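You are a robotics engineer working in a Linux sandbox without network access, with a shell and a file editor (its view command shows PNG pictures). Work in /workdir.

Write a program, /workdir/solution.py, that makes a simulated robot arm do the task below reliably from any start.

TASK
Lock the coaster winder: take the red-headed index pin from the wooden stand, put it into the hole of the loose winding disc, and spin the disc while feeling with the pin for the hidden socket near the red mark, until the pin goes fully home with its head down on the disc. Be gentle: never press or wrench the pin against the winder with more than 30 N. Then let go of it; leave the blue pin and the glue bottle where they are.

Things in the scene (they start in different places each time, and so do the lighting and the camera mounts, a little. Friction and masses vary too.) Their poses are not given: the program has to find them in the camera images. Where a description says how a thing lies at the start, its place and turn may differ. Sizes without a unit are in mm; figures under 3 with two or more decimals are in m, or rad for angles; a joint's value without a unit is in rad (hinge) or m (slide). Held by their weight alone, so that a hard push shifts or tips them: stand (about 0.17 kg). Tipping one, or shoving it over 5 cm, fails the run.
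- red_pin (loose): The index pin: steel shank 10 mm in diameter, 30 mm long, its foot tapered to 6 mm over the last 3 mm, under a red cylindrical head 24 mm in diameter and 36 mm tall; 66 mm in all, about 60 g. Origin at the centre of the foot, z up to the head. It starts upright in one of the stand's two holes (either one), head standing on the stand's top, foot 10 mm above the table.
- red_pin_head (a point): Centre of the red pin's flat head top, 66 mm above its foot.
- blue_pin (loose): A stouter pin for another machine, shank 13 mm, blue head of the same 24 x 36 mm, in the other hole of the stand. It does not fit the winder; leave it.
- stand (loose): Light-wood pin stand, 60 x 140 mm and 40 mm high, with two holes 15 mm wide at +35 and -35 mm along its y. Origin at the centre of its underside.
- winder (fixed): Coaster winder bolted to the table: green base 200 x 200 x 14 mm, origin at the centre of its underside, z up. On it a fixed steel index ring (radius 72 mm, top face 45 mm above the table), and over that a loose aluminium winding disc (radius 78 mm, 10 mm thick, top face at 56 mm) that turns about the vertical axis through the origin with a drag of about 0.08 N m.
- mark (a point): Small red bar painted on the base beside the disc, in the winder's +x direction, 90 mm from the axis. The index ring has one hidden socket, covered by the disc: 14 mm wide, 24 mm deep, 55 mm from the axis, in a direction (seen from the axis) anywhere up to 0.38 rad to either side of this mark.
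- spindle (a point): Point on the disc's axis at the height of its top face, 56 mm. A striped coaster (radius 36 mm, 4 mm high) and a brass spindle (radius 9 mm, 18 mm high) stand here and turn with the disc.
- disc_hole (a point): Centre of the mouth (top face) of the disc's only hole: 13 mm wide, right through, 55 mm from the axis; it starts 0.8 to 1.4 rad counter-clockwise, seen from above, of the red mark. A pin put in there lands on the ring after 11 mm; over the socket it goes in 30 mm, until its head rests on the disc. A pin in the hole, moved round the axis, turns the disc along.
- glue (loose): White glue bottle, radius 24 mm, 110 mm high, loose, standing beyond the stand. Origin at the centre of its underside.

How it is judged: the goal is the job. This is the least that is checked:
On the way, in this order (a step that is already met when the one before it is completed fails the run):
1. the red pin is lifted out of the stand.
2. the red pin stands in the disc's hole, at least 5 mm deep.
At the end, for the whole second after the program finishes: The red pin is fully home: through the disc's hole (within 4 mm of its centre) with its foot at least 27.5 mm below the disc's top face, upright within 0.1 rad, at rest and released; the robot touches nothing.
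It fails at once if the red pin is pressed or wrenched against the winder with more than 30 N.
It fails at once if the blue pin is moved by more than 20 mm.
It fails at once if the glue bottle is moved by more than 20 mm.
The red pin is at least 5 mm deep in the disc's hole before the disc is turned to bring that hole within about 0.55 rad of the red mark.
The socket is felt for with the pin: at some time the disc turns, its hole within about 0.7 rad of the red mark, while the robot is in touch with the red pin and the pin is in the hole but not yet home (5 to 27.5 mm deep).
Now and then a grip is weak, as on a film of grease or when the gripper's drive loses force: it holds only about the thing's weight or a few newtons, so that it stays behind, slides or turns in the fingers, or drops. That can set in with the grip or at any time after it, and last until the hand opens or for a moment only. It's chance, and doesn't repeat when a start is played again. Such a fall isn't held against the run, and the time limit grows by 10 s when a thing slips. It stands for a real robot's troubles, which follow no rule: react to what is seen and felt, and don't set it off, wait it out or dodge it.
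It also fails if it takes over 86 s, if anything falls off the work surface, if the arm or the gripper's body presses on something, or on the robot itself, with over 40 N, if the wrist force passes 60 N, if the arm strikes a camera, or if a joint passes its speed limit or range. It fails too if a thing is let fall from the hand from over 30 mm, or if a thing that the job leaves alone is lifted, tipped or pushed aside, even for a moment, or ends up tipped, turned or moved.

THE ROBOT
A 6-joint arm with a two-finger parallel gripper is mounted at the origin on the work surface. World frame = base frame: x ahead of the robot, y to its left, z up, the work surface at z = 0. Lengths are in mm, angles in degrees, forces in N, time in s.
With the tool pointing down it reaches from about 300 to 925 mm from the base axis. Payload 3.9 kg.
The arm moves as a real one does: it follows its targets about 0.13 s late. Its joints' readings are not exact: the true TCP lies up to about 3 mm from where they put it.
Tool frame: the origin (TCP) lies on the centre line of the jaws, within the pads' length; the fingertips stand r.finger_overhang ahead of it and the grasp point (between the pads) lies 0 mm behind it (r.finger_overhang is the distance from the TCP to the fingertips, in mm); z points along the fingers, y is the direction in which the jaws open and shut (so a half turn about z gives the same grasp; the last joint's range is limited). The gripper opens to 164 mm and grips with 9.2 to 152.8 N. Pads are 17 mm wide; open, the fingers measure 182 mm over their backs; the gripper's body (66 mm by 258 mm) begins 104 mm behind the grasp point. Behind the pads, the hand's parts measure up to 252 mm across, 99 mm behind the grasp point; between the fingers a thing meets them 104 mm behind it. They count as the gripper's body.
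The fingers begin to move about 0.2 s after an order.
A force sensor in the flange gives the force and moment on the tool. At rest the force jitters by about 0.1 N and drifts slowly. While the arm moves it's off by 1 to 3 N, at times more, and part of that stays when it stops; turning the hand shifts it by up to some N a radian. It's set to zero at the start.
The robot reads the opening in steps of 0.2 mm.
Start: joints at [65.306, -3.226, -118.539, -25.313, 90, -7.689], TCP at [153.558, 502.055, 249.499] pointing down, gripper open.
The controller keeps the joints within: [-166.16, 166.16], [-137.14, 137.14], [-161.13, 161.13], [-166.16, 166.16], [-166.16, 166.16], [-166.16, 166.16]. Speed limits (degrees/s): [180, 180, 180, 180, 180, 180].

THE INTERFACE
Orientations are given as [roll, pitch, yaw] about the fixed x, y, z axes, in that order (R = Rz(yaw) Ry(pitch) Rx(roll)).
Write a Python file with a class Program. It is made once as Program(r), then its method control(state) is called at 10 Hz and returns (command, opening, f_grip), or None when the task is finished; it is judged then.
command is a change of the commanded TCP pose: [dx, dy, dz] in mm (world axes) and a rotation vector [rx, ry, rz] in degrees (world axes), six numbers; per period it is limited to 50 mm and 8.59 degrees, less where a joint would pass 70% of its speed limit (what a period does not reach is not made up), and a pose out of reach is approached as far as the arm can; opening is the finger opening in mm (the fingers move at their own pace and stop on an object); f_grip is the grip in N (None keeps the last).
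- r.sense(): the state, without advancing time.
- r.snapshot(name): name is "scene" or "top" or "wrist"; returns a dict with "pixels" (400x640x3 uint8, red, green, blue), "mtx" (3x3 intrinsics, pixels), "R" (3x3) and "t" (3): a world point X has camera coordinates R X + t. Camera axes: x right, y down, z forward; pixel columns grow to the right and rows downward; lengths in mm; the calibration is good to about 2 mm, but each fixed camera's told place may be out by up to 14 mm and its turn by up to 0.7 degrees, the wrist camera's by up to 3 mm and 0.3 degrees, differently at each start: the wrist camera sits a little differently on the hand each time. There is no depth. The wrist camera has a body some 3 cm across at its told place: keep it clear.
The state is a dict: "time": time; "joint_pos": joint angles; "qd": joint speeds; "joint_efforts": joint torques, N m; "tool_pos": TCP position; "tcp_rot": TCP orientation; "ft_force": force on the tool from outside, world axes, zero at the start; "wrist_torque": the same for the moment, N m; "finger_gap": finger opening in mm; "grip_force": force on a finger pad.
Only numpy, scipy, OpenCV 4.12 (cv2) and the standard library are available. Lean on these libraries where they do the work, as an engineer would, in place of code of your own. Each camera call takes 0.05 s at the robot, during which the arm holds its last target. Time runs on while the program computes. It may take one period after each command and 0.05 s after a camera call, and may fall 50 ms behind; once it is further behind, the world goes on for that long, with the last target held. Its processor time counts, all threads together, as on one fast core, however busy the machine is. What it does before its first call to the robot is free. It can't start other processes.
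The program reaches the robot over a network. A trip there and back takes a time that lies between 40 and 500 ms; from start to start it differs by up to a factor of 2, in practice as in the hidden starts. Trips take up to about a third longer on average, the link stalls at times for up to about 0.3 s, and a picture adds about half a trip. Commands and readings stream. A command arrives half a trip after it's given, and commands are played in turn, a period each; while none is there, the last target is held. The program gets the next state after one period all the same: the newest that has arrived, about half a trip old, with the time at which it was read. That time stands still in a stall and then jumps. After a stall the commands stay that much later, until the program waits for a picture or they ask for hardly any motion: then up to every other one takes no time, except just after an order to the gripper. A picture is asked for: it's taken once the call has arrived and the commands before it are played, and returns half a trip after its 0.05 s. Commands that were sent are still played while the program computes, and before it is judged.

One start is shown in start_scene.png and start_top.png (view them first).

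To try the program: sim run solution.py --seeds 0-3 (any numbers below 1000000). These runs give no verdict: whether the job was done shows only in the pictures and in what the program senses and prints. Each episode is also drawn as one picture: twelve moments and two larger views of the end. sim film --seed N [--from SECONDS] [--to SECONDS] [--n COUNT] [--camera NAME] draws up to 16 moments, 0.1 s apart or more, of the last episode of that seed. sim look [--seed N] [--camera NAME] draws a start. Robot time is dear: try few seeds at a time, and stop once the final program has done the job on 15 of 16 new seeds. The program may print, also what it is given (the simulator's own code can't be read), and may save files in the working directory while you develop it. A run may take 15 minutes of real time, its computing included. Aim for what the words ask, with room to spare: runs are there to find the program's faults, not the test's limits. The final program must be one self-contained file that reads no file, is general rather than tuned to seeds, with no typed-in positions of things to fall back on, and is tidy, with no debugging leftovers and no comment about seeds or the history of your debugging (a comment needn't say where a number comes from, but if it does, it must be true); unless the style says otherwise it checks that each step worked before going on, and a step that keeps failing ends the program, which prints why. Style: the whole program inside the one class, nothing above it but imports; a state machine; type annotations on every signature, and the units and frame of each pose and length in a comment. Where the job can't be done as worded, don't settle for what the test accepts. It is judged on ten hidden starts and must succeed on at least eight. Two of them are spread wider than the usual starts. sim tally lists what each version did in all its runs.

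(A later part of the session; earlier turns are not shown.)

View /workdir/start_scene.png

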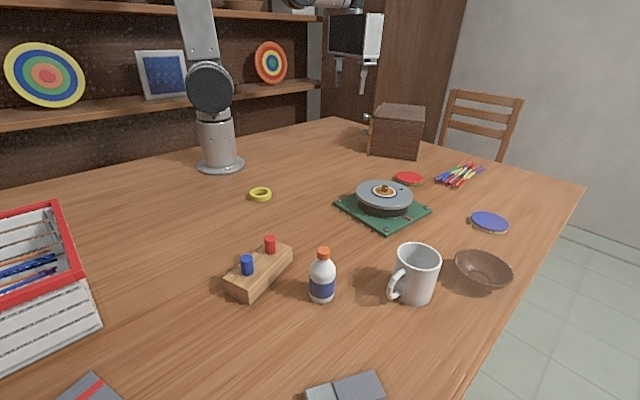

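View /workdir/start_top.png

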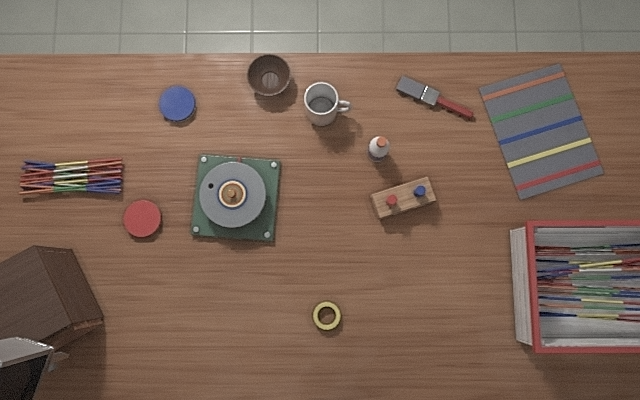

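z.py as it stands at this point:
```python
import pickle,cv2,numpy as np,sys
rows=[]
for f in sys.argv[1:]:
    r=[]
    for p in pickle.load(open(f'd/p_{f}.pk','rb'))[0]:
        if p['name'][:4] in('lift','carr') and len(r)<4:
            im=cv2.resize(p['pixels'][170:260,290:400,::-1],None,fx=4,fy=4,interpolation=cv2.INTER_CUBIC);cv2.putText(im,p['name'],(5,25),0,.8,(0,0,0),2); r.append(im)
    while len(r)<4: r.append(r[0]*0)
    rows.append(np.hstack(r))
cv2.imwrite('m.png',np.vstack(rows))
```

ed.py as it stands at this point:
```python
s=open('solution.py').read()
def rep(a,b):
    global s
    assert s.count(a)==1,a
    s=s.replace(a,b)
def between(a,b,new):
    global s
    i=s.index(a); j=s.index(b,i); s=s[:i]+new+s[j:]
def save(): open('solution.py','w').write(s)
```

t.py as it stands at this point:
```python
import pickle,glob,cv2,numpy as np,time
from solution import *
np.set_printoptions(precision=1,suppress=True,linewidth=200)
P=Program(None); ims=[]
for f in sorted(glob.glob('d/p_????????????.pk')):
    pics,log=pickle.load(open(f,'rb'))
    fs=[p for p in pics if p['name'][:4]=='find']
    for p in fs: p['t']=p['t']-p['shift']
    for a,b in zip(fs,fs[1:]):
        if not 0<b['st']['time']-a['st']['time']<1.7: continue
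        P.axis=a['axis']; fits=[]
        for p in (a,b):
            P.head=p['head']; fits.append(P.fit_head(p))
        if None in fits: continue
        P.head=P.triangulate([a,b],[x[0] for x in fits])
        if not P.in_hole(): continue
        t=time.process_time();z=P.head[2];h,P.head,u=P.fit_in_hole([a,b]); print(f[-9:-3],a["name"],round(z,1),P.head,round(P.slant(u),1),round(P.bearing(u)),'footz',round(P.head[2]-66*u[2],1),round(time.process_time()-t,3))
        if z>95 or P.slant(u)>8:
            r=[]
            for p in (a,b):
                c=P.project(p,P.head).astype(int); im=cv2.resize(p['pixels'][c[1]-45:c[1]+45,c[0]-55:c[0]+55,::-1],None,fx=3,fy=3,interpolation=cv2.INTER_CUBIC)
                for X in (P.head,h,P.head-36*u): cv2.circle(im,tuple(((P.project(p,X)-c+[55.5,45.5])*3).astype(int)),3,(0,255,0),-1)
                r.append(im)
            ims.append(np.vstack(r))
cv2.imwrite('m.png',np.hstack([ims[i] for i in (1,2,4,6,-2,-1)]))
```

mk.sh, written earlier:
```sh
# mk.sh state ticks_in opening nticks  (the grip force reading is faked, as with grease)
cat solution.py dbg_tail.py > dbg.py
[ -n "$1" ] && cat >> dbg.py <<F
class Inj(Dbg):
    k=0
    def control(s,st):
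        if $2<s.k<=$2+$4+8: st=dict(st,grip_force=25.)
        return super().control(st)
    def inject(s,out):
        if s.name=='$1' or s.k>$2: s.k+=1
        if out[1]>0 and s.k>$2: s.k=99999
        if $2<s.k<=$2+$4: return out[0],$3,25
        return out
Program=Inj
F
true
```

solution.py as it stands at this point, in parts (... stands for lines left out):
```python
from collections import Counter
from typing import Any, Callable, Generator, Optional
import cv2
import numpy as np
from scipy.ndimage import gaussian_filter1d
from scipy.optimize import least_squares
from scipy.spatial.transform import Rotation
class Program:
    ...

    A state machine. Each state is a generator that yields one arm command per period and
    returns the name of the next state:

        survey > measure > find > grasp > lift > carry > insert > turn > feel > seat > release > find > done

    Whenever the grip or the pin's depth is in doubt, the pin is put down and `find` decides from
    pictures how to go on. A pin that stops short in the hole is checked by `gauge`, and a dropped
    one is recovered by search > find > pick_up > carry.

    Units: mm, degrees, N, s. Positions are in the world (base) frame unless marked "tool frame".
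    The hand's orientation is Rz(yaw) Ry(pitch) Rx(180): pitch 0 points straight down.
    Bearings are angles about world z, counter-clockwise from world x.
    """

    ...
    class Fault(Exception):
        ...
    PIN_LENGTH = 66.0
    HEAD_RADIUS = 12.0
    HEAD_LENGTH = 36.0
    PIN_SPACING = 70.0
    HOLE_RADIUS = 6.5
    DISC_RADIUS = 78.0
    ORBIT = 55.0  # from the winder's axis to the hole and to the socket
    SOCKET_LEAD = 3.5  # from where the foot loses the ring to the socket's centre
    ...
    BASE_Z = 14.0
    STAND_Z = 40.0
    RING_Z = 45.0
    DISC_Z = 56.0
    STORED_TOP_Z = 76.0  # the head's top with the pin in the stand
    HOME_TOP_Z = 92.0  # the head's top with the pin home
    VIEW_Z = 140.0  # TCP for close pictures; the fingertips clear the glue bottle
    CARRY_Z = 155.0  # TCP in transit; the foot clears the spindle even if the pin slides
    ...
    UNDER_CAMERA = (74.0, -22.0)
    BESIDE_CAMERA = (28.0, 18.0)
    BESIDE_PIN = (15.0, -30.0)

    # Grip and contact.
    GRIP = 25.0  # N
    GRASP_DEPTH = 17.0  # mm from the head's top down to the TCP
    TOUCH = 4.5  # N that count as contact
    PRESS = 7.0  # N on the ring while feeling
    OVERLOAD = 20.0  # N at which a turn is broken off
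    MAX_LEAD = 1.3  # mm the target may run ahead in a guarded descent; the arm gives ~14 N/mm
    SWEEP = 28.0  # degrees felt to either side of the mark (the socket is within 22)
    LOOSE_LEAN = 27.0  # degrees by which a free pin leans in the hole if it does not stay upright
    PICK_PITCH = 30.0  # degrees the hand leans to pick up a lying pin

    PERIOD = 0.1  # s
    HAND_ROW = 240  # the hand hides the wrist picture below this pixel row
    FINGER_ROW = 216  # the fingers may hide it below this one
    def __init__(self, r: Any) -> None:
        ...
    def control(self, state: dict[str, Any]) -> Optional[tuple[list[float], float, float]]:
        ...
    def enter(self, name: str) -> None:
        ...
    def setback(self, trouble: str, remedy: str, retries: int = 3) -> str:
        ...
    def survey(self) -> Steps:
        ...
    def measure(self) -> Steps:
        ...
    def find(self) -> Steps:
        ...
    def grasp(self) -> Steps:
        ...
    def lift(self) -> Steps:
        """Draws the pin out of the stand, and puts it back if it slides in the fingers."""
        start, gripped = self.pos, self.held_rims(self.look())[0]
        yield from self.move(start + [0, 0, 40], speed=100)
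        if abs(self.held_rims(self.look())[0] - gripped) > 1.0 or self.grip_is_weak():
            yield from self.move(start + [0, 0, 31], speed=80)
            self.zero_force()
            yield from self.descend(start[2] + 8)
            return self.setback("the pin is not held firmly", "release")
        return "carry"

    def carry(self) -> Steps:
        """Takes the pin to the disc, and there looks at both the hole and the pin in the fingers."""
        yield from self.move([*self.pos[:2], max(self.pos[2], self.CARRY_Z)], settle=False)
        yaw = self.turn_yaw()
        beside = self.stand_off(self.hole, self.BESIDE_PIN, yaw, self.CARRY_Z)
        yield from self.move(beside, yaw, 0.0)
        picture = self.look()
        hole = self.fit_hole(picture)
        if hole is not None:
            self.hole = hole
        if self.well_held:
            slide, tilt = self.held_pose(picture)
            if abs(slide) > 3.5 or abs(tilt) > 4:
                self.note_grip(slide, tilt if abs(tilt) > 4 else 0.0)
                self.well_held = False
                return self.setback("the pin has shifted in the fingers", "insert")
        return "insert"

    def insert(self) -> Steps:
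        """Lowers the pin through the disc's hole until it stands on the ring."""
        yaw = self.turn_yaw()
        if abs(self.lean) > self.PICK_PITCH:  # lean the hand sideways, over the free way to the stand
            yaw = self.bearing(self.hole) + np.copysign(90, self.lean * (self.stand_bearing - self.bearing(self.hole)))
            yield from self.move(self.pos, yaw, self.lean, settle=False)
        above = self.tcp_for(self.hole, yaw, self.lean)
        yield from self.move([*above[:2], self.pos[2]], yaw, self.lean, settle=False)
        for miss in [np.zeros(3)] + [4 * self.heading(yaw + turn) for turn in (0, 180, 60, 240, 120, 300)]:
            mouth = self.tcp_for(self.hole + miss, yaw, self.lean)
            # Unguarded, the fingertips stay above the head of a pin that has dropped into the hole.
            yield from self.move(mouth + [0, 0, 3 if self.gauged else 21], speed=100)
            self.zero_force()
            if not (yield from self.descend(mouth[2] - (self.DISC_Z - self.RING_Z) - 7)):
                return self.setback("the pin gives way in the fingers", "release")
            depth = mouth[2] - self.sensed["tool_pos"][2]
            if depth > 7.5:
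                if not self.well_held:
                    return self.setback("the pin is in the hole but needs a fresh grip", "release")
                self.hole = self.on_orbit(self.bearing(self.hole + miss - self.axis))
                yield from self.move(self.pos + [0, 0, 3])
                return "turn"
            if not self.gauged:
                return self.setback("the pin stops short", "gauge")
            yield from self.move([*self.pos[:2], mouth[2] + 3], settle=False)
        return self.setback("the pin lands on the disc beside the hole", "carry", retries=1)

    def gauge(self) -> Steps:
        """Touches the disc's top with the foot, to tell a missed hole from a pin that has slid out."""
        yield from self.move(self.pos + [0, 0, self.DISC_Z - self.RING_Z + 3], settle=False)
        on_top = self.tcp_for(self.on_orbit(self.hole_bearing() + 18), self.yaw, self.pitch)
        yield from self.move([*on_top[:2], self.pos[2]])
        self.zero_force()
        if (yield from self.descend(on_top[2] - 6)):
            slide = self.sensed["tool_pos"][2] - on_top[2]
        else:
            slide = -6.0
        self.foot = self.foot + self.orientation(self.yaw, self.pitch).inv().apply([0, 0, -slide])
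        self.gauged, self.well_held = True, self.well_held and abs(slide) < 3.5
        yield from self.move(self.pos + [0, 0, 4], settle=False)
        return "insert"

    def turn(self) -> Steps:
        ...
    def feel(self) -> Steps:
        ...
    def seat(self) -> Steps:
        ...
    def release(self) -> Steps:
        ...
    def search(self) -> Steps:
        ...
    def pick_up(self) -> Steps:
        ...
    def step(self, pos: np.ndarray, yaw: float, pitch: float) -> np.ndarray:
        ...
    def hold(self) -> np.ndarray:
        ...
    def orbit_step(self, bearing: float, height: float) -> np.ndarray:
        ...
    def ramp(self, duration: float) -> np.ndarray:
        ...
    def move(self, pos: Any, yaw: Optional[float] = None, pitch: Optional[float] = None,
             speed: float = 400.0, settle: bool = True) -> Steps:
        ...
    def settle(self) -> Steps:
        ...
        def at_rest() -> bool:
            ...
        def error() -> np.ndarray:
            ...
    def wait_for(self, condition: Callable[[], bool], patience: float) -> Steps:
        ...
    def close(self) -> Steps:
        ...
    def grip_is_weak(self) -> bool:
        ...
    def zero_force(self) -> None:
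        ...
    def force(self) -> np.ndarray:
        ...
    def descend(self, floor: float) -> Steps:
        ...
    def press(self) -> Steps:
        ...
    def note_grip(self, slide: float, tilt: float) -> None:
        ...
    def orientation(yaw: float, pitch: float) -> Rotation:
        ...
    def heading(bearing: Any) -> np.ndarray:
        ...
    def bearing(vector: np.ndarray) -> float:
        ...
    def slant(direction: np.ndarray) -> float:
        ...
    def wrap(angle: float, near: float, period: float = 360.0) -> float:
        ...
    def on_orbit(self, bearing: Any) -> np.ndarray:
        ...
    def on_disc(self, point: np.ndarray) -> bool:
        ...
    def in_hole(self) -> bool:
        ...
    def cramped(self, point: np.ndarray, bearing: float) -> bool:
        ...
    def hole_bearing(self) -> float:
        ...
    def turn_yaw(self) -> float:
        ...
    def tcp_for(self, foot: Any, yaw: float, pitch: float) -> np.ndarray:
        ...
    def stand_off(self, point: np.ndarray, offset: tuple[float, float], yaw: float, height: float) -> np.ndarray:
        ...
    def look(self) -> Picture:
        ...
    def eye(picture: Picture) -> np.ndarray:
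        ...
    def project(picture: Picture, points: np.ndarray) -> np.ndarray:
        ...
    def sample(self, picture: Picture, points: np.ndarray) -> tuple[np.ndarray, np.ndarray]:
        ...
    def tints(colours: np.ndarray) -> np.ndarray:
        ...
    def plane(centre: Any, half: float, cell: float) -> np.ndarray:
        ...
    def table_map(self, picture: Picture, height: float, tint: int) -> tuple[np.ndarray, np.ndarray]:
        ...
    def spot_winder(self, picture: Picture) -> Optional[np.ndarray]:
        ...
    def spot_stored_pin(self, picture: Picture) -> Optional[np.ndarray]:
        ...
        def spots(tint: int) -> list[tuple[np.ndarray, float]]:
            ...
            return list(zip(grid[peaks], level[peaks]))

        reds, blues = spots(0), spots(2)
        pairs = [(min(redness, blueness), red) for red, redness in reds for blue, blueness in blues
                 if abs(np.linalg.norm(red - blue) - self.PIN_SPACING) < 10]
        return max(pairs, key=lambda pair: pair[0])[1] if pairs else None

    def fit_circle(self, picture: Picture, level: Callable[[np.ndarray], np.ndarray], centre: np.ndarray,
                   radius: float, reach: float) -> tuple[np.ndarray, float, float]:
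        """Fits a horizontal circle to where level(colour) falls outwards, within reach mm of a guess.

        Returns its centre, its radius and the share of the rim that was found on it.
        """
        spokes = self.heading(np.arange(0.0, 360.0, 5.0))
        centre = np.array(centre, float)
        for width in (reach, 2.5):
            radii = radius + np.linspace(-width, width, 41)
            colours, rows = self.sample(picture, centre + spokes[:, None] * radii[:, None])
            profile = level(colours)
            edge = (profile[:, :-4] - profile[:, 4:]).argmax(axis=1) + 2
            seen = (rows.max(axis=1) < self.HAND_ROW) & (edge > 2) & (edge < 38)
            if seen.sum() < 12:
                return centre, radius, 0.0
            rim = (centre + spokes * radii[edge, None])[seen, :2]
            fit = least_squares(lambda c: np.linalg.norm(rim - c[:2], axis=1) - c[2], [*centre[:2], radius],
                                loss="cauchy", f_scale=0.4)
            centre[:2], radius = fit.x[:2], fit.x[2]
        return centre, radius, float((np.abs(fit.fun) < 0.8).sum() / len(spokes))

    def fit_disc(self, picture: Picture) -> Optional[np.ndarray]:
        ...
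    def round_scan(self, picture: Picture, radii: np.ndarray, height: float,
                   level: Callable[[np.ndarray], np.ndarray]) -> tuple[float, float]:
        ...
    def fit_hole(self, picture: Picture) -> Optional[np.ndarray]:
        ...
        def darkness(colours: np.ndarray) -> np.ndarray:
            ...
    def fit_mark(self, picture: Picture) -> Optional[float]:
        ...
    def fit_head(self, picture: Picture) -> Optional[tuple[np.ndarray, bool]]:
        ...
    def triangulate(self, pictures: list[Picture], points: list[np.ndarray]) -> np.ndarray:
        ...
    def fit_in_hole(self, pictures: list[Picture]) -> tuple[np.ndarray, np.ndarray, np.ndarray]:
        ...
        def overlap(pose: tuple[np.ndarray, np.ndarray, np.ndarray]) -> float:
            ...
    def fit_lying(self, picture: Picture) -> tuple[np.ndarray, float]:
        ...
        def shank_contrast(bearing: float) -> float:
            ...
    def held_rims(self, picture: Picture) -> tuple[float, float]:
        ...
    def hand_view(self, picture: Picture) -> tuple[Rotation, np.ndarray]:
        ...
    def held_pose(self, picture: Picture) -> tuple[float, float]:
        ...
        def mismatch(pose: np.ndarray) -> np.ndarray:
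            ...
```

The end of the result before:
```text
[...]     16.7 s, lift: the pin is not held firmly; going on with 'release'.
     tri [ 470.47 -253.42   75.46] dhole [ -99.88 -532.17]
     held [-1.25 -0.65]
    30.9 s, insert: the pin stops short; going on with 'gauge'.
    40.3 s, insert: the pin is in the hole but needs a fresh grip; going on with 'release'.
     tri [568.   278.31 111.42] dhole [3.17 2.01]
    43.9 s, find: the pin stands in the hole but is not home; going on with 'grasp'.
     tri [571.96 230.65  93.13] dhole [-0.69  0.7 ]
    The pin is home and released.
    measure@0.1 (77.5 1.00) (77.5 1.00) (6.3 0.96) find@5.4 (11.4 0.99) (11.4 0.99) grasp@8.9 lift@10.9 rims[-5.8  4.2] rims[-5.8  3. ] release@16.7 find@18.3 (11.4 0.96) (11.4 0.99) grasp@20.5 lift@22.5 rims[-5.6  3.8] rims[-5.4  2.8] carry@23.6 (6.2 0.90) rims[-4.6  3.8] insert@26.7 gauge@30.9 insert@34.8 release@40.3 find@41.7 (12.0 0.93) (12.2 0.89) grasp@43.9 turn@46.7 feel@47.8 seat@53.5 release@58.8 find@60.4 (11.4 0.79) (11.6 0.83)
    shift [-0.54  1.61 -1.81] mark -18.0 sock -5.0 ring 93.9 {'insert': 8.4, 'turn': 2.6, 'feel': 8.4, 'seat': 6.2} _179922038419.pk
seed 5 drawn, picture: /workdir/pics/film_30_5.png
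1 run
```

```bash
cd /workdir; sed -i 's/SWEEP = 28.0/SWEEP = 31.0/' solution.py; sim run solution.py --seeds 200-207
```

```text
seed 200: ran (40.74 s, 0.11 s of it while the program computed)
  peaks (forces smoothed over 0.04 s; joint_speed as a share of its limit): {'wrist_N': 12.74, 'joint_speed': 0.41}
  printed:
    The pin is home and released.
seed 201: ran (40.18 s, 0.07 s of it while the program computed)
  peaks (forces smoothed over 0.04 s; joint_speed as a share of its limit): {'wrist_N': 10.51, 'joint_speed': 0.41}
  printed:
    The pin is home and released.
seed 202: ran (41.02 s, 0.11 s of it while the program computed)
  peaks (forces smoothed over 0.04 s; joint_speed as a share of its limit): {'wrist_N': 11.82, 'joint_speed': 0.41}
  printed:
    The pin is home and released.
seed 203: ran (38.12 s, 0.12 s of it while the program computed)
  peaks (forces smoothed over 0.04 s; joint_speed as a share of its limit): {'wrist_N': 13.37, 'joint_speed': 0.42}
  printed:
    The pin is home and released.
seed 204: ran (81.47 s, 0.12 s of it while the program computed)
  peaks (forces smoothed over 0.04 s; joint_speed as a share of its limit): {'wrist_N': 11.59, 'joint_speed': 0.59}
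  printed:
    15.1 s, carry: the pin has shifted in the fingers; going on with 'insert'.
    27.9 s, insert: the pin gives way in the fingers; going on with 'release'.
    29.9 s, find: the pin is not where it was expected; going on with 'search'.
    36.9 s, find: the pin has fallen over; going on with 'pick_up'.
    54.8 s, insert: the pin is in the hole but needs a fresh grip; going on with 'release'.
    59.9 s, find: the pin stands in the hole but is not home; going on with 'grasp'.
    The pin is home and released.
seed 205: ran (42.19 s, 0.05 s of it while the program computed)
  peaks (forces smoothed over 0.04 s; joint_speed as a share of its limit): {'wrist_N': 10.42, 'joint_speed': 0.41}
  printed:
    The pin is home and released.
seed 206: ran (42.52 s, 0.05 s of it while the program computed)
  peaks (forces smoothed over 0.04 s; joint_speed as a share of its limit): {'wrist_N': 10.53, 'joint_speed': 0.42}
  printed:
    The pin is home and released.
seed 207: ran (42.21 s, 0.06 s of it while the program computed)
  peaks (forces smoothed over 0.04 s; joint_speed as a share of its limit): {'wrist_N': 12.5, 'joint_speed': 0.41}
  printed:
    The pin is home and released.
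seed 200 drawn, picture: /workdir/pics/film_38_200.png
seed 201 drawn, picture: /workdir/pics/film_38_201.png
seed 202 drawn, picture: /workdir/pics/film_38_202.png
seed 203 drawn, picture: /workdir/pics/film_38_203.png
seed 204 drawn, picture: /workdir/pics/film_38_204.png
seed 205 drawn, picture: /workdir/pics/film_38_205.png
seed 206 drawn, picture: /workdir/pics/film_38_206.png
seed 207 drawn, picture: /workdir/pics/film_38_207.png
8 run
```

```bash
cd /workdir; sim film --seed 204 --from 13 --to 29 --n 16 --camera wrist
```

View /workdir/pics/part_5_204.png

```text
picture: /workdir/pics/part_5_204.png
```

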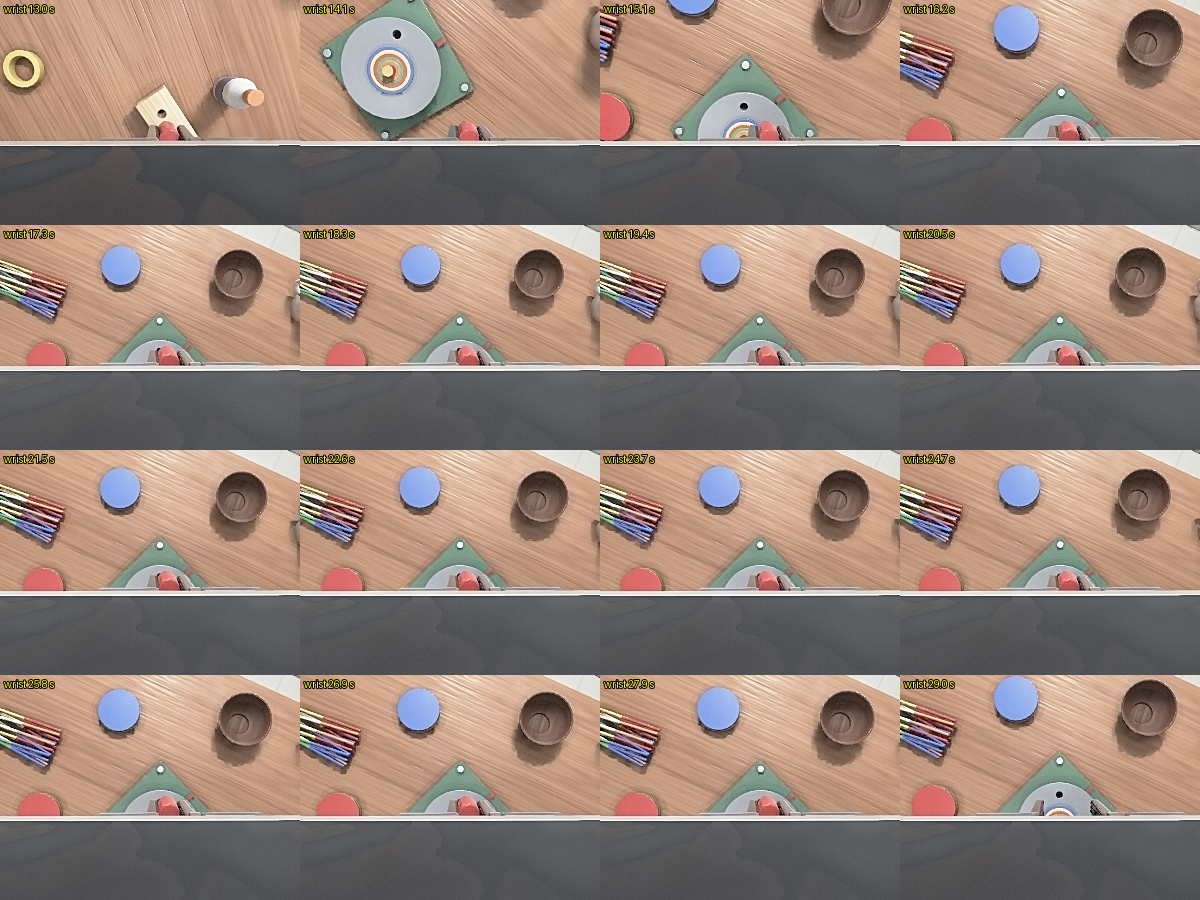

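```bash
cd /workdir; bash mk.sh; cat >> dbg.py <<'E'
class Inj(Dbg):
    def enter(s,n):
        if n=='insert': raise s.Fault('probe end')
        super().enter(n)
Program=Inj
E
sim run dbg.py --seeds 204; f=$(ls d | tail -1 | cut -c3-14); python3 z.py $f; cat > t3.py <<'E'
import pickle,glob,cv2,numpy as np,matplotlib
E
cat > t3.py <<'E'
import pickle,glob,cv2,numpy as np
from solution import *
np.set_printoptions(precision=1,suppress=True,linewidth=250)
P=Program(None)
pics,log=pickle.load(open(sorted(glob.glob('d/p_????????????.pk'))[-1],'rb'))
p=[p for p in pics if p['name'][:4]=='carr'][0]; p['t']=p['t']-p['shift']; P.sensed=p['st']
turned,eye=P.hand_view(p)
sh=np.arange(-11,20,.6); arc=12*P.heading(P.bearing(eye)+np.linspace(-40,40,15))
c,_=P.sample(p,(arc+sh[:,None,None]*[1,eye[1]/eye[0],0])@turned.as_matrix().T+P.sensed['tool_pos'])
for a,b,d in zip(sh,np.median(P.tints(c)[0],1),np.median(c,1)): print(round(a,1),int(b*100),d)
E
python3 t3.py
```

View /workdir/m.png

```text
seed 204: ran (16.37 s)
  peaks (forces smoothed over 0.04 s; joint_speed as a share of its limit): {'wrist_N': 2.03, 'joint_speed': 0.44}
  printed:
     tri [ 493.   -208.99   74.86] dhole [-129.08 -437.34]
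     held [117.76 -12.65]
    15.1 s, carry: the pin has shifted in the fingers; going on with 'insert'.
    Giving up in 'carry': probe end.
    measure@0.1 (77.6 1.00) (77.6 1.00) (6.3 1.00) find@5.8 (11.3 0.99) (11.3 0.97) grasp@9.1 lift@11.1 rims[-5.  4.] rims[-4.8  3. ] carry@12.3 (5.7 0.88) rims[4.4 4.4]
    shift [ 1.65 -1.37 -1.95] mark -22.0 sock 46.4 ring 0.0 {} _179922064383.pk
seed 204 drawn, picture: /workdir/pics/film_39_204.png
1 run
-11.0 47 [216.5 103.4 102.8]
-10.4 47 [218.1 104.  103.9]
-9.8 47 [219.5 105.9 105.8]
-9.2 47 [222.1 107.5 107.2]
-8.6 46 [221.1 108.  108. ]
-8.0 46 [219.3 108.9 108. ]
-7.4 45 [221.7 113.4 112.7]
-6.8 42 [229.2 119.4 118.8]
-6.2 40 [242.2 133.2 131.4]
-5.6 39 [237.1 130.5 127.6]
-5.0 40 [227.1 122.8 119.3]
-4.4 40 [225.1 119.9 116.6]
-3.8 39 [225.  121.3 117.2]
-3.2 39 [225.2 122.2 118.5]
-2.6 38 [226.1 123.5 119.9]
-2.0 38 [225.7 124.3 120.4]
-1.4 38 [223.7 122.8 120.5]
-0.8 38 [225.3 124.6 120.9]
-0.2 37 [226.9 127.3 124.2]
0.4 35 [226.2 128.7 124.9]
1.0 35 [225.8 129.1 126. ]
1.6 34 [225.3 131.1 130.9]
2.2 33 [223.3 133.1 134. ]
2.8 30 [217.9 136.2 137.2]
3.4 27 [209.5 139.4 141.6]
4.0 20 [195.2 147.4 151.9]
4.6 12 [191.4 163.4 167.8]
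5.2 5 [184.6 168.5 174.4]
5.8 0 [178.9 171.7 177.7]
6.4 -4 [173.  173.2 179.7]
7.0 -6 [171.5 174.4 180.9]
7.6 -7 [170.7 175.5 182.8]
8.2 -7 [170.6 175.9 181.8]
8.8 -7 [170.2 175.8 181.5]
9.4 -7 [172.  177.  183.9]
10.0 -7 [172.7 177.7 184. ]
10.6 -7 [172.5 178.  183.8]
11.2 -7 [172.5 178.  183.5]
11.8 -7 [172.4 178.2 184.5]
12.4 -7 [173.9 179.7 185.7]
13.0 -7 [173.4 178.8 184.7]
13.6 -7 [173.5 179.1 185. ]
14.2 -7 [173.8 179.  185. ]
14.8 -7 [173.3 179.  184.9]
15.4 -7 [173.1 178.8 184.5]
16.0 -7 [172.6 177.6 183.6]
16.6 -7 [174.  179.3 185.3]
17.2 -7 [173.5 179.3 185.3]
17.8 -7 [172.9 178.6 184.6]
18.4 -7 [174.1 180.1 185.7]
19.0 -7 [175.  180.4 186.5]
19.6 -7 [176.3 181.5 187.5]
```

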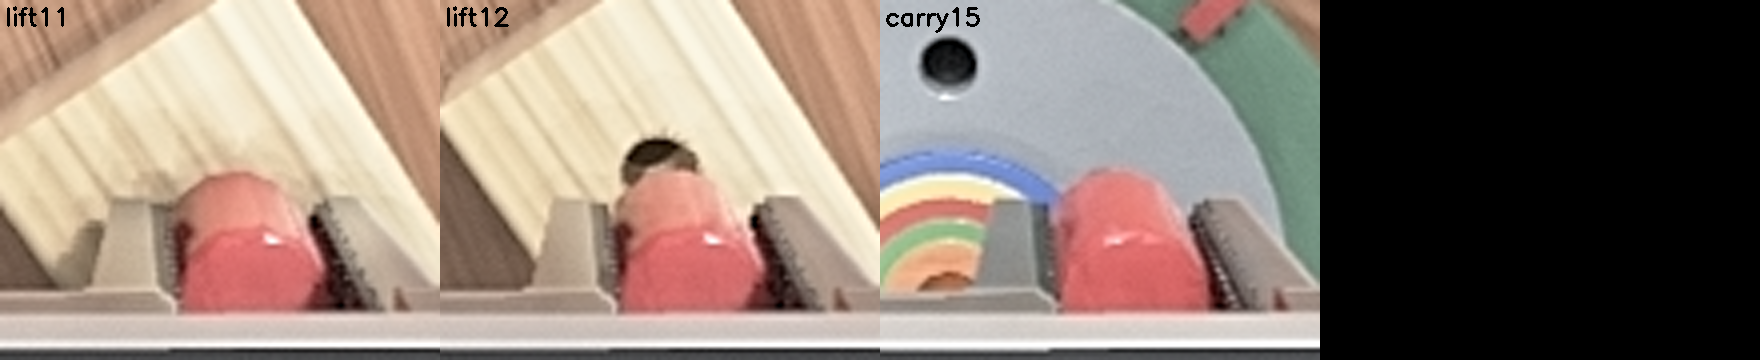

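```bash
cd /workdir; cp solution.py v1.py; python3 - <<'E'
from ed import *
import ed
i=ed.s.index("    def held_rims(")
ed.s=ed.s[:i]+'''    def held_rim(self, picture: Picture, upper: bool) -> float:
        """How far ahead of the TCP the held head's upper or lower rim appears to be: tool frame z, mm.

        Towards the camera the redness falls at the upper rim and ends at the lower one, which needs
        the grey disc behind it. Colour finds the rim roughly; brightness, which is sharper, places it.
        """
        turned = Rotation.from_euler("xyz", self.sensed["tcp_rot"], degrees=True)
        eye = turned.inv().apply(self.eye(picture) - self.sensed["tool_pos"])
        depths = np.arange(-34.0, 60.0, 0.5)
        arc = self.HEAD_RADIUS * self.heading(self.bearing(eye) + np.linspace(-40, 40, 15))
        points = arc + depths[:, None, None] * [0, 0, 1]
        colours, _ = self.sample(picture, points @ turned.as_matrix().T + self.sensed["tool_pos"])
        red = np.median(self.tints(colours)[0], axis=1)
        rough = depths[np.argmax(red < (0.7 * red[:10].mean() if upper else 0.02))]
        slope = np.median(gaussian_filter1d(np.log(colours[..., 1] + 10), 3, axis=0, order=1), axis=1)
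        return float(depths[np.where(np.abs(depths - rough) < 8, slope, -np.inf).argmax()])
'''
ed.save()
E
cat > t.py <<'E'
import pickle,glob,cv2,numpy as np
from solution import *
P=Program(None)
for f in sorted(glob.glob('d/p_????????????.pk')):
    pics,log=pickle.load(open(f,'rb')); out=[]
    for p in pics:
        if p['name'][:4] not in('lift','carr'): continue
        p['t']=p['t']-p['shift']; P.sensed=p['st']
        out.append('%s %.1f'%(p['name'],P.held_rim(p,p['name'][0]=='l')))
    print(f[-9:-3],'   '.join(out[:7]))
E
python3 t.py
```

```text
848295 lift10 -16.0   lift11 -16.0   carry14 16.0
848450 lift10 -17.0   lift11 -15.0   carry14 19.0
848654 lift11 -16.5   lift12 -17.0   carry14 17.5
861561 lift10 -17.0   lift11 -15.5   carry30 42.5
867105 lift10 -16.0   lift11 -16.0   carry14 16.0
876327 lift11 -17.0   lift12 -17.5   carry14 17.0
881672 lift10 -16.5   lift11 -16.0   carry14 16.5
882218 lift11 -16.0   lift12 -14.5   carry14 18.0
883832 lift10 -17.0   lift16 -17.0   lift17 -17.0   carry20 16.0
887950 lift10 -17.0   lift11 -17.0   carry14 15.0
889362 lift11 -17.0   lift17 -17.0   lift18 -16.5   carry21 17.5
890568 lift10 -17.5   lift11 -16.0   carry14 22.5   carry39 22.0   carry68 21.5
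890943 lift10 -17.5   lift11 -16.0   carry14 22.5   carry39 22.0   carry68 21.5
891359 lift10 -17.5   lift11 -16.0   carry14 22.5   carry39 22.0   carry68 21.5
891709 lift10 -17.5   lift11 -16.0   carry14 22.5   carry39 22.0   carry68 21.5
892005 lift10 -17.5   lift11 -16.0   carry14 22.5   carry39 22.0   carry68 21.5   carry92 22.5
892278 lift10 -17.5   lift11 -16.0   carry14 22.5   carry39 22.0   carry68 21.5   carry92 22.5
917320 lift10 -17.0   lift11 -17.0   carry14 15.0
926148 lift10 -16.5   lift11 -16.0   carry14 16.5
970852 lift10 -16.0   lift11 -16.0   carry14 16.5
974016 lift10 -17.0   lift11 -15.5   carry13 16.5
986284 lift10 -17.0   lift11 -15.5   carry13 16.5
991511 lift11 -16.0   lift12 -13.0   lift25 -16.5   lift26 -15.5   carry28 17.5
998649 lift11 -17.5   lift12 -17.0   carry30 46.0
007319 lift10 -17.0   lift11 -17.0   carry25 48.5
018724 lift10 -16.5   lift11 -16.0   carry14 -28.5   carry48 46.5
026701 
038419 lift11 -19.5   lift12 -19.0   lift23 -19.0   lift24 -19.0   carry27 16.5
064383 lift11 -16.0   lift12 -15.5   carry15 16.5
```

```bash
cd /workdir; python3 - <<'E'
from ed import *
between("        start, gripped = self.pos","            yield from self.move(start + [0, 0, 31]",'''        start, gripped = self.pos, self.held_rim(self.look(), upper=True)
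        yield from self.move(start + [0, 0, 40], speed=100)
        slid = self.held_rim(self.look(), upper=True) - gripped > 4.5
        # If fresh grips do not change what is seen, the picture is at fault; `carry` looks again.
        if self.grip_is_weak() or (slid and self.troubles["the pin is not held firmly"] < 2):
''')
between("        if self.well_held:\n            slide, tilt","    def insert(",'''        if not self.well_held or self.gauged:
            return "insert"
        slide = self.held_rim(picture, upper=False) - self.LOWER_RIM
        if abs(slide) < 3.5:
            return "insert"
        self.note_grip(float(np.clip(slide, 0, 28)), 0.0)
        self.well_held = False
        yield from self.move(self.tcp_for(self.hole + [0, 0, 21], yaw, 0.0) + (beside - self.hole) * [1, 1, 0],
                             speed=100, settle=False)
        return self.setback("the pin has shifted in the fingers", "gauge")

''')
rep('''        yield from self.move(self.tcp_for(self.hole + [0, 0, 21], yaw, 0.0) + (beside - self.hole) * [1, 1, 0],
                             speed=100, settle=False)
''','''        yield from self.move([*beside[:2], self.DISC_Z + self.foot[2] + self.HOVER], speed=100, settle=False)
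''')
rep("    TOUCH = 4.5","    LOWER_RIM = 17.0  # mm ahead of the TCP (tool frame z) where the head's lower rim then appears\n    HOVER = 21.0  # mm of foot above the disc at which the fingertips still clear a pin dropped into the hole\n    TOUCH = 4.5")
rep("            # Unguarded, the fingertips stay above the head of a pin that has dropped into the hole.\n","")
rep("3 if self.gauged else 21","3 if self.gauged else self.HOVER")
rep("        for miss in [np.zeros(3)] + [4 * self.heading(yaw + turn) for turn in (0, 180, 60, 240, 120, 300)]:\n",
    "        for ahead, aside in ((0, 0), (4, 0), (-4, 0), (8, 0), (-8, 0), (0, 4), (0, -4)):  # mm; the jaws fix `aside`\n            miss = ahead * self.heading(yaw) + aside * self.heading(yaw + 90)\n")
rep("# mm; the jaws fix `aside`","# tries, mm off the hole")
rep('''            if not self.gauged:
''','''            if not self.gauged:
                yield from self.move(self.pos + [0, 0, self.DISC_Z - self.RING_Z + 3], settle=False)
''')
between('''        yield from self.move(self.pos + [0, 0, self.DISC_Z - self.RING_Z + 3], settle=False)
        on_top''',"        self.foot = self.foot +",'''        on_top = self.tcp_for(self.on_orbit(self.hole_bearing() + 18), self.yaw, self.pitch)
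        yield from self.move([*on_top[:2], self.pos[2]])
        self.zero_force()
        stick_out = max(0.0, np.linalg.norm(self.foot) - (self.PIN_LENGTH - self.GRASP_DEPTH))
        yield from self.descend(on_top[2] - stick_out - 5)  # a pin that gives way ends up on the disc all the same
        slide = self.sensed["tool_pos"][2] - on_top[2]
''')
rep('"""Touches the disc\'s top with the foot, to tell a missed hole from a pin that has slid out."""','"""Touches the disc\'s top with the foot, to learn how far the pin really sticks out."""')
rep("A pin that stops short in the hole is checked by `gauge`, and a dropped\n    one is","A pin that may have slid is measured by `gauge`, and a dropped one\n    is")
import ed; ed.save()
E
awk 'length>120' solution.py; sed -i '/def held_pose/,+3d' dbg_tail.py; sed -i 's/^    def fit_circle/    def held_rim(s,p,upper):\n        o=super().held_rim(p,upper); s.tr.append("rim%.1f"%o); return o\n&/' dbg_tail.py
bash mk.sh; cat >> dbg.py <<'E'
class Inj(Dbg):
    GRASP_DEPTH=17.0; m=0
    def move(s,pos,*a,**k):
        if s.name=='grasp' and not s.m and k.get('speed')==100:
            s.m=1; pos=pos+[0,0,14]
        return (yield from super().move(pos,*a,**k))
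Program=Inj
E
sim run dbg.py --seeds 204
```

```text
seed 204: ran (50.18 s, 0.13 s of it while the program computed)
  peaks (forces smoothed over 0.04 s; joint_speed as a share of its limit): {'wrist_N': 12.11, 'joint_speed': 0.44}
  printed:
     tri [ 493.   -208.99   74.86] dhole [-129.08 -437.34]
    15.3 s, carry: the pin has shifted in the fingers; going on with 'gauge'.
    25.4 s, insert: the pin is in the hole but needs a fresh grip; going on with 'release'.
     tri [622.03 227.92 110.09] dhole [ 0.05 -0.32]
    29.0 s, find: the pin stands in the hole but is not home; going on with 'grasp'.
     tri [615.51 173.01  90.79] dhole [-1.02 -0.33]
    The pin is home and released.
    measure@0.1 (77.6 1.00) (77.6 1.00) (6.3 1.00) find@5.8 (11.3 0.99) (11.3 0.97) grasp@9.1 lift@11.0 rim-1.5 rim-1.5 carry@12.2 (5.9 0.82) rim29.0 gauge@15.3 insert@21.1 release@25.4 find@26.8 (12.0 0.89) (12.1 0.82) grasp@29.0 turn@31.8 feel@32.8 seat@39.9 release@45.0 find@46.6 (11.5 0.79) (11.5 0.85)
    shift [ 1.65 -1.37 -1.95] mark -22.0 sock -14.7 ring 93.9 {'insert': 7.2, 'turn': 3.2, 'feel': 11.7, 'seat': 7.5} _179922078852.pk
seed 204 drawn, picture: /workdir/pics/film_40_204.png
1 run
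```

```bash
cd /workdir; sim run solution.py --seeds 300-307 | grep -v drawn
```

```text
seed 300: ran (39.18 s, 0.07 s of it while the program computed)
  peaks (forces smoothed over 0.04 s; joint_speed as a share of its limit): {'wrist_N': 12.04, 'joint_speed': 0.42}
  printed:
    The pin is home and released.
seed 301: ran (42.42 s, 0.05 s of it while the program computed)
  peaks (forces smoothed over 0.04 s; joint_speed as a share of its limit): {'wrist_N': 11.27, 'joint_speed': 0.4}
  printed:
    The pin is home and released.
seed 302: ran (40.65 s, 0.06 s of it while the program computed)
  peaks (forces smoothed over 0.04 s; joint_speed as a share of its limit): {'wrist_N': 11.39, 'joint_speed': 0.4}
  printed:
    The pin is home and released.
seed 303: ran (41.26 s, 0.1 s of it while the program computed)
  peaks (forces smoothed over 0.04 s; joint_speed as a share of its limit): {'wrist_N': 10.43, 'joint_speed': 0.41}
  printed:
    The pin is home and released.
seed 304: ran (38.12 s, 0.06 s of it while the program computed)
  peaks (forces smoothed over 0.04 s; joint_speed as a share of its limit): {'wrist_N': 12.28, 'joint_speed': 0.42}
  printed:
    The pin is home and released.
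seed 305: ran (46.05 s, 0.12 s of it while the program computed)
  peaks (forces smoothed over 0.04 s; joint_speed as a share of its limit): {'wrist_N': 11.09, 'joint_speed': 0.42}
  printed:
    23.6 s, insert: the pin gives way in the fingers; going on with 'release'.
    27.4 s, find: the pin stands in the hole but is not home; going on with 'grasp'.
    The pin is home and released.
seed 306: ran (40.88 s, 0.05 s of it while the program computed)
  peaks (forces smoothed over 0.04 s; joint_speed as a share of its limit): {'wrist_N': 11.06, 'joint_speed': 0.41}
  printed:
    The pin is home and released.
seed 307: ran (41.54 s, 0.06 s of it while the program computed)
  peaks (forces smoothed over 0.04 s; joint_speed as a share of its limit): {'wrist_N': 11.48, 'joint_speed': 0.42}
  printed:
    The pin is home and released.
8 run
```

```bash
cd /workdir; sim run solution.py --seeds 308-315 | grep -v drawn; python3 - <<'E'
import cv2,glob,numpy as np
ims=[]
for s in range(300,316):
    i=cv2.imread(glob.glob(f'pics/film_*_{s}.png')[0]); h=i.shape[0]
    a=i[675+60:675+300,200:520]; b=cv2.resize(i[675:,600:],(320,240),interpolation=cv2.INTER_AREA)
    x=np.hstack([a,b]); cv2.putText(x,str(s),(3,22),0,.8,(0,0,0),2); ims.append(x)
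ims+= [ims[0]*0]*2
cv2.imwrite('m.png',np.vstack([np.hstack(ims[i:i+3]) for i in range(0,18,3)]))
E
```

View /workdir/m.png

```text
seed 308: ran (41.94 s, 0.05 s of it while the program computed)
  peaks (forces smoothed over 0.04 s; joint_speed as a share of its limit): {'wrist_N': 12.08, 'joint_speed': 0.41}
  printed:
    The pin is home and released.
seed 309: ran (41.18 s)
  peaks (forces smoothed over 0.04 s; joint_speed as a share of its limit): {'wrist_N': 11.24, 'joint_speed': 0.43}
  printed:
    The pin is home and released.
seed 310: ran (48.46 s, 0.06 s of it while the program computed)
  peaks (forces smoothed over 0.04 s; joint_speed as a share of its limit): {'wrist_N': 15.07, 'joint_speed': 0.42}
  printed:
    11.8 s, lift: the pin slipped out of the fingers; going on with 'release'.
    The pin is home and released.
seed 311: ran (41.32 s, 0.06 s of it while the program computed)
  peaks (forces smoothed over 0.04 s; joint_speed as a share of its limit): {'wrist_N': 11.47, 'joint_speed': 0.42}
  printed:
    The pin is home and released.
seed 312: ran (47.86 s, 0.05 s of it while the program computed)
  peaks (forces smoothed over 0.04 s; joint_speed as a share of its limit): {'wrist_N': 13.58, 'joint_speed': 0.44}
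  printed:
    11.6 s, lift: the pin slipped out of the fingers; going on with 'release'.
    The pin is home and released.
seed 313: ran (40.75 s, 0.06 s of it while the program computed)
  peaks (forces smoothed over 0.04 s; joint_speed as a share of its limit): {'wrist_N': 11.16, 'joint_speed': 0.42}
  printed:
    The pin is home and released.
seed 314: ran (47.83 s, 0.05 s of it while the program computed)
  peaks (forces smoothed over 0.04 s; joint_speed as a share of its limit): {'wrist_N': 11.42, 'joint_speed': 0.41}
  printed:
    22.6 s, insert: the pin stops short; going on with 'gauge'.
    The pin is home and released.
seed 315: ran (42.42 s, 0.06 s of it while the program computed)
  peaks (forces smoothed over 0.04 s; joint_speed as a share of its limit): {'wrist_N': 11.67, 'joint_speed': 0.42}
  printed:
    The pin is home and released.
8 run
```

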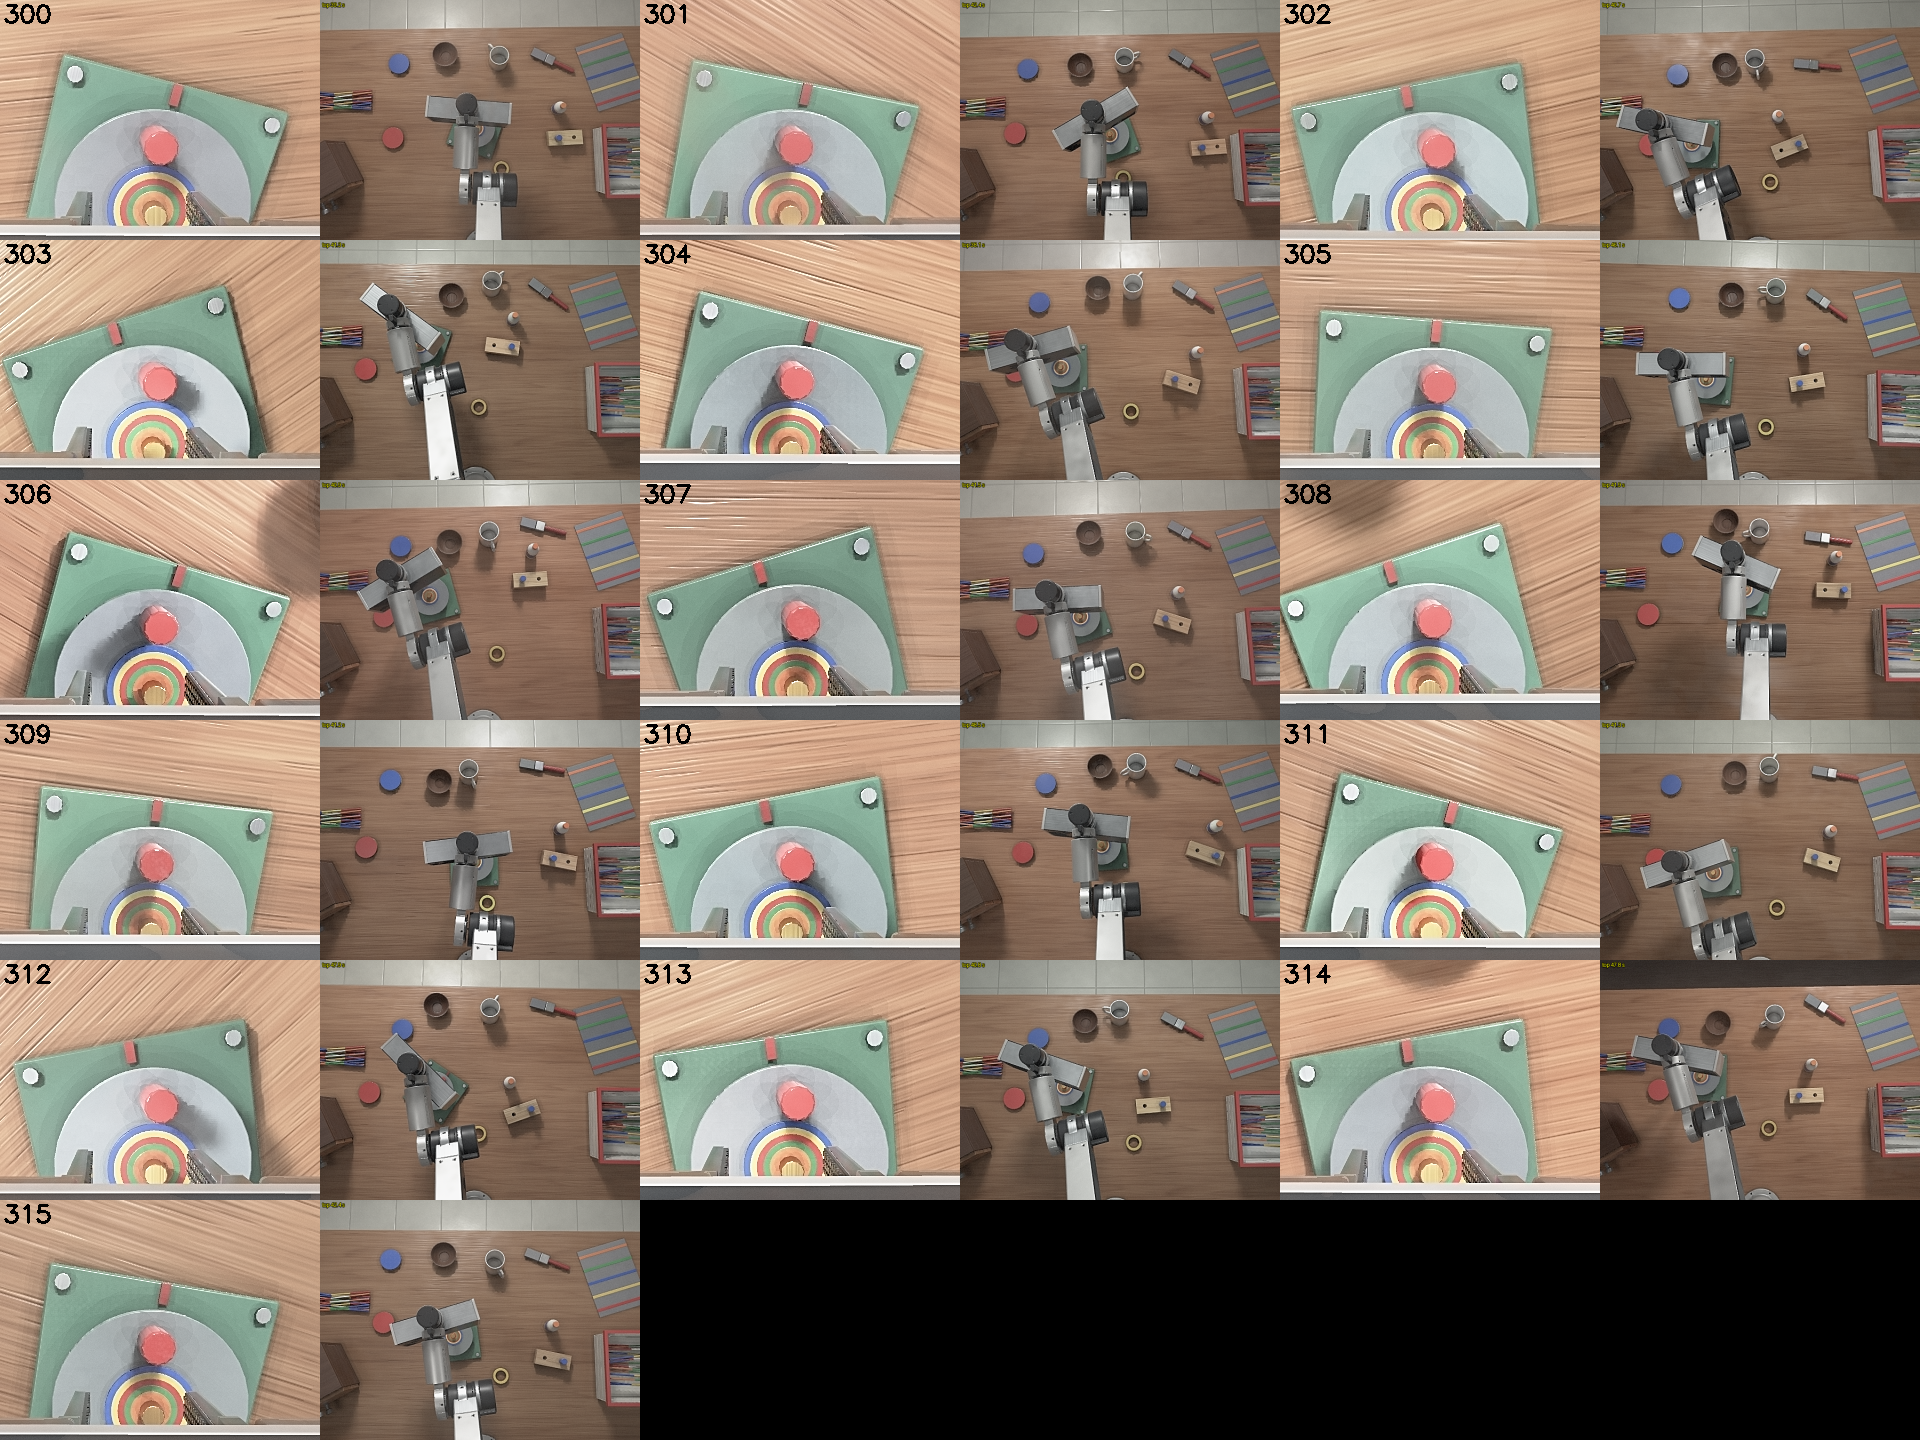

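```bash
cd /workdir; sed -n 1,30p solution.py; grep -n -i "seed\|debug\|pickle\|open(" solution.py; for n in $(grep -o "def [a-z_]*" solution.py | cut -c5-); do [ $(grep -c "\b$n\b" solution.py) -lt 2 ] && echo unused $n; done; sim tally | tail -30
```

```text
from collections import Counter
from typing import Any, Callable, Generator, Optional

import cv2
import numpy as np
from scipy.ndimage import gaussian_filter1d
from scipy.optimize import least_squares
from scipy.spatial.transform import Rotation


class Program:
    """Takes the red pin from its stand and locks the coaster winder with it.

    A state machine. Each state is a generator that yields one arm command per period and
    returns the name of the next state:

        survey > measure > find > grasp > lift > carry > insert > turn > feel > seat > release > find > done

    Whenever the grip or the pin's depth is in doubt, the pin is put down and `find` decides from
    pictures how to go on. A pin that may have slid is measured by `gauge`, and a dropped one
    is recovered by search > find > pick_up > carry.

    Units: mm, degrees, N, s. Positions are in the world (base) frame unless marked "tool frame".
    The hand's orientation is Rz(yaw) Ry(pitch) Rx(180): pitch 0 points straight down.
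    Bearings are angles about world z, counter-clockwise from world x.
    """

    Steps = Generator[np.ndarray, None, Any]  # yields commands, returns a result
    Picture = dict[str, np.ndarray]

unused __init__
unused control
versions 1-13: 22 runs
version 14, dbg.py: 1 runs, on seeds 103; peak wrist force 2 N, highest fall 38 mm, largest shift of a thing to be left alone 0 mm
version 15, dbg.py: 1 runs, on seeds 103; peak wrist force 10 N, highest fall 38 mm, largest shift of a thing to be left alone 0 mm
version 16, dbg.py: 1 runs, on seeds 100; peak wrist force 11 N, highest fall 45 mm, largest shift of a thing to be left alone 0 mm
version 17, dbg.py: 1 runs, on seeds 104; peak wrist force 10 N, highest fall 73 mm, largest shift of a thing to be left alone 0 mm
version 18, dbg.py: 1 runs, on seeds 105; peak wrist force 10 N, highest fall 26 mm, largest shift of a thing to be left alone 0 mm
version 19, dbg.py: 1 runs, on seeds 3; peak wrist force 11 N, highest fall 38 mm, largest shift of a thing to be left alone 0 mm
version 20, dbg.py: 1 runs, on seeds 5; peak wrist force 1 N, highest fall 0 mm, largest shift of a thing to be left alone 0 mm
version 21, dbg.py: 1 runs, on seeds 5; peak wrist force 7 N, highest fall 2 mm, largest shift of a thing to be left alone 1 mm
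version 22, solution.py: 8 runs, on seeds 200-207; peak wrist force 13 N, highest fall 63 mm, largest shift of a thing to be left alone 0 mm
version 23, dbg.py: 1 runs, on seeds 204; peak wrist force 2 N, highest fall 0 mm, largest shift of a thing to be left alone 0 mm
version 24, dbg.py: 1 runs, on seeds 204; peak wrist force 12 N, highest fall 0 mm, largest shift of a thing to be left alone 0 mm
version 25, solution.py as it stands: 16 runs, on seeds 300-315; peak wrist force 15 N, highest fall 0 mm, largest shift of a thing to be left alone 0 mm
```

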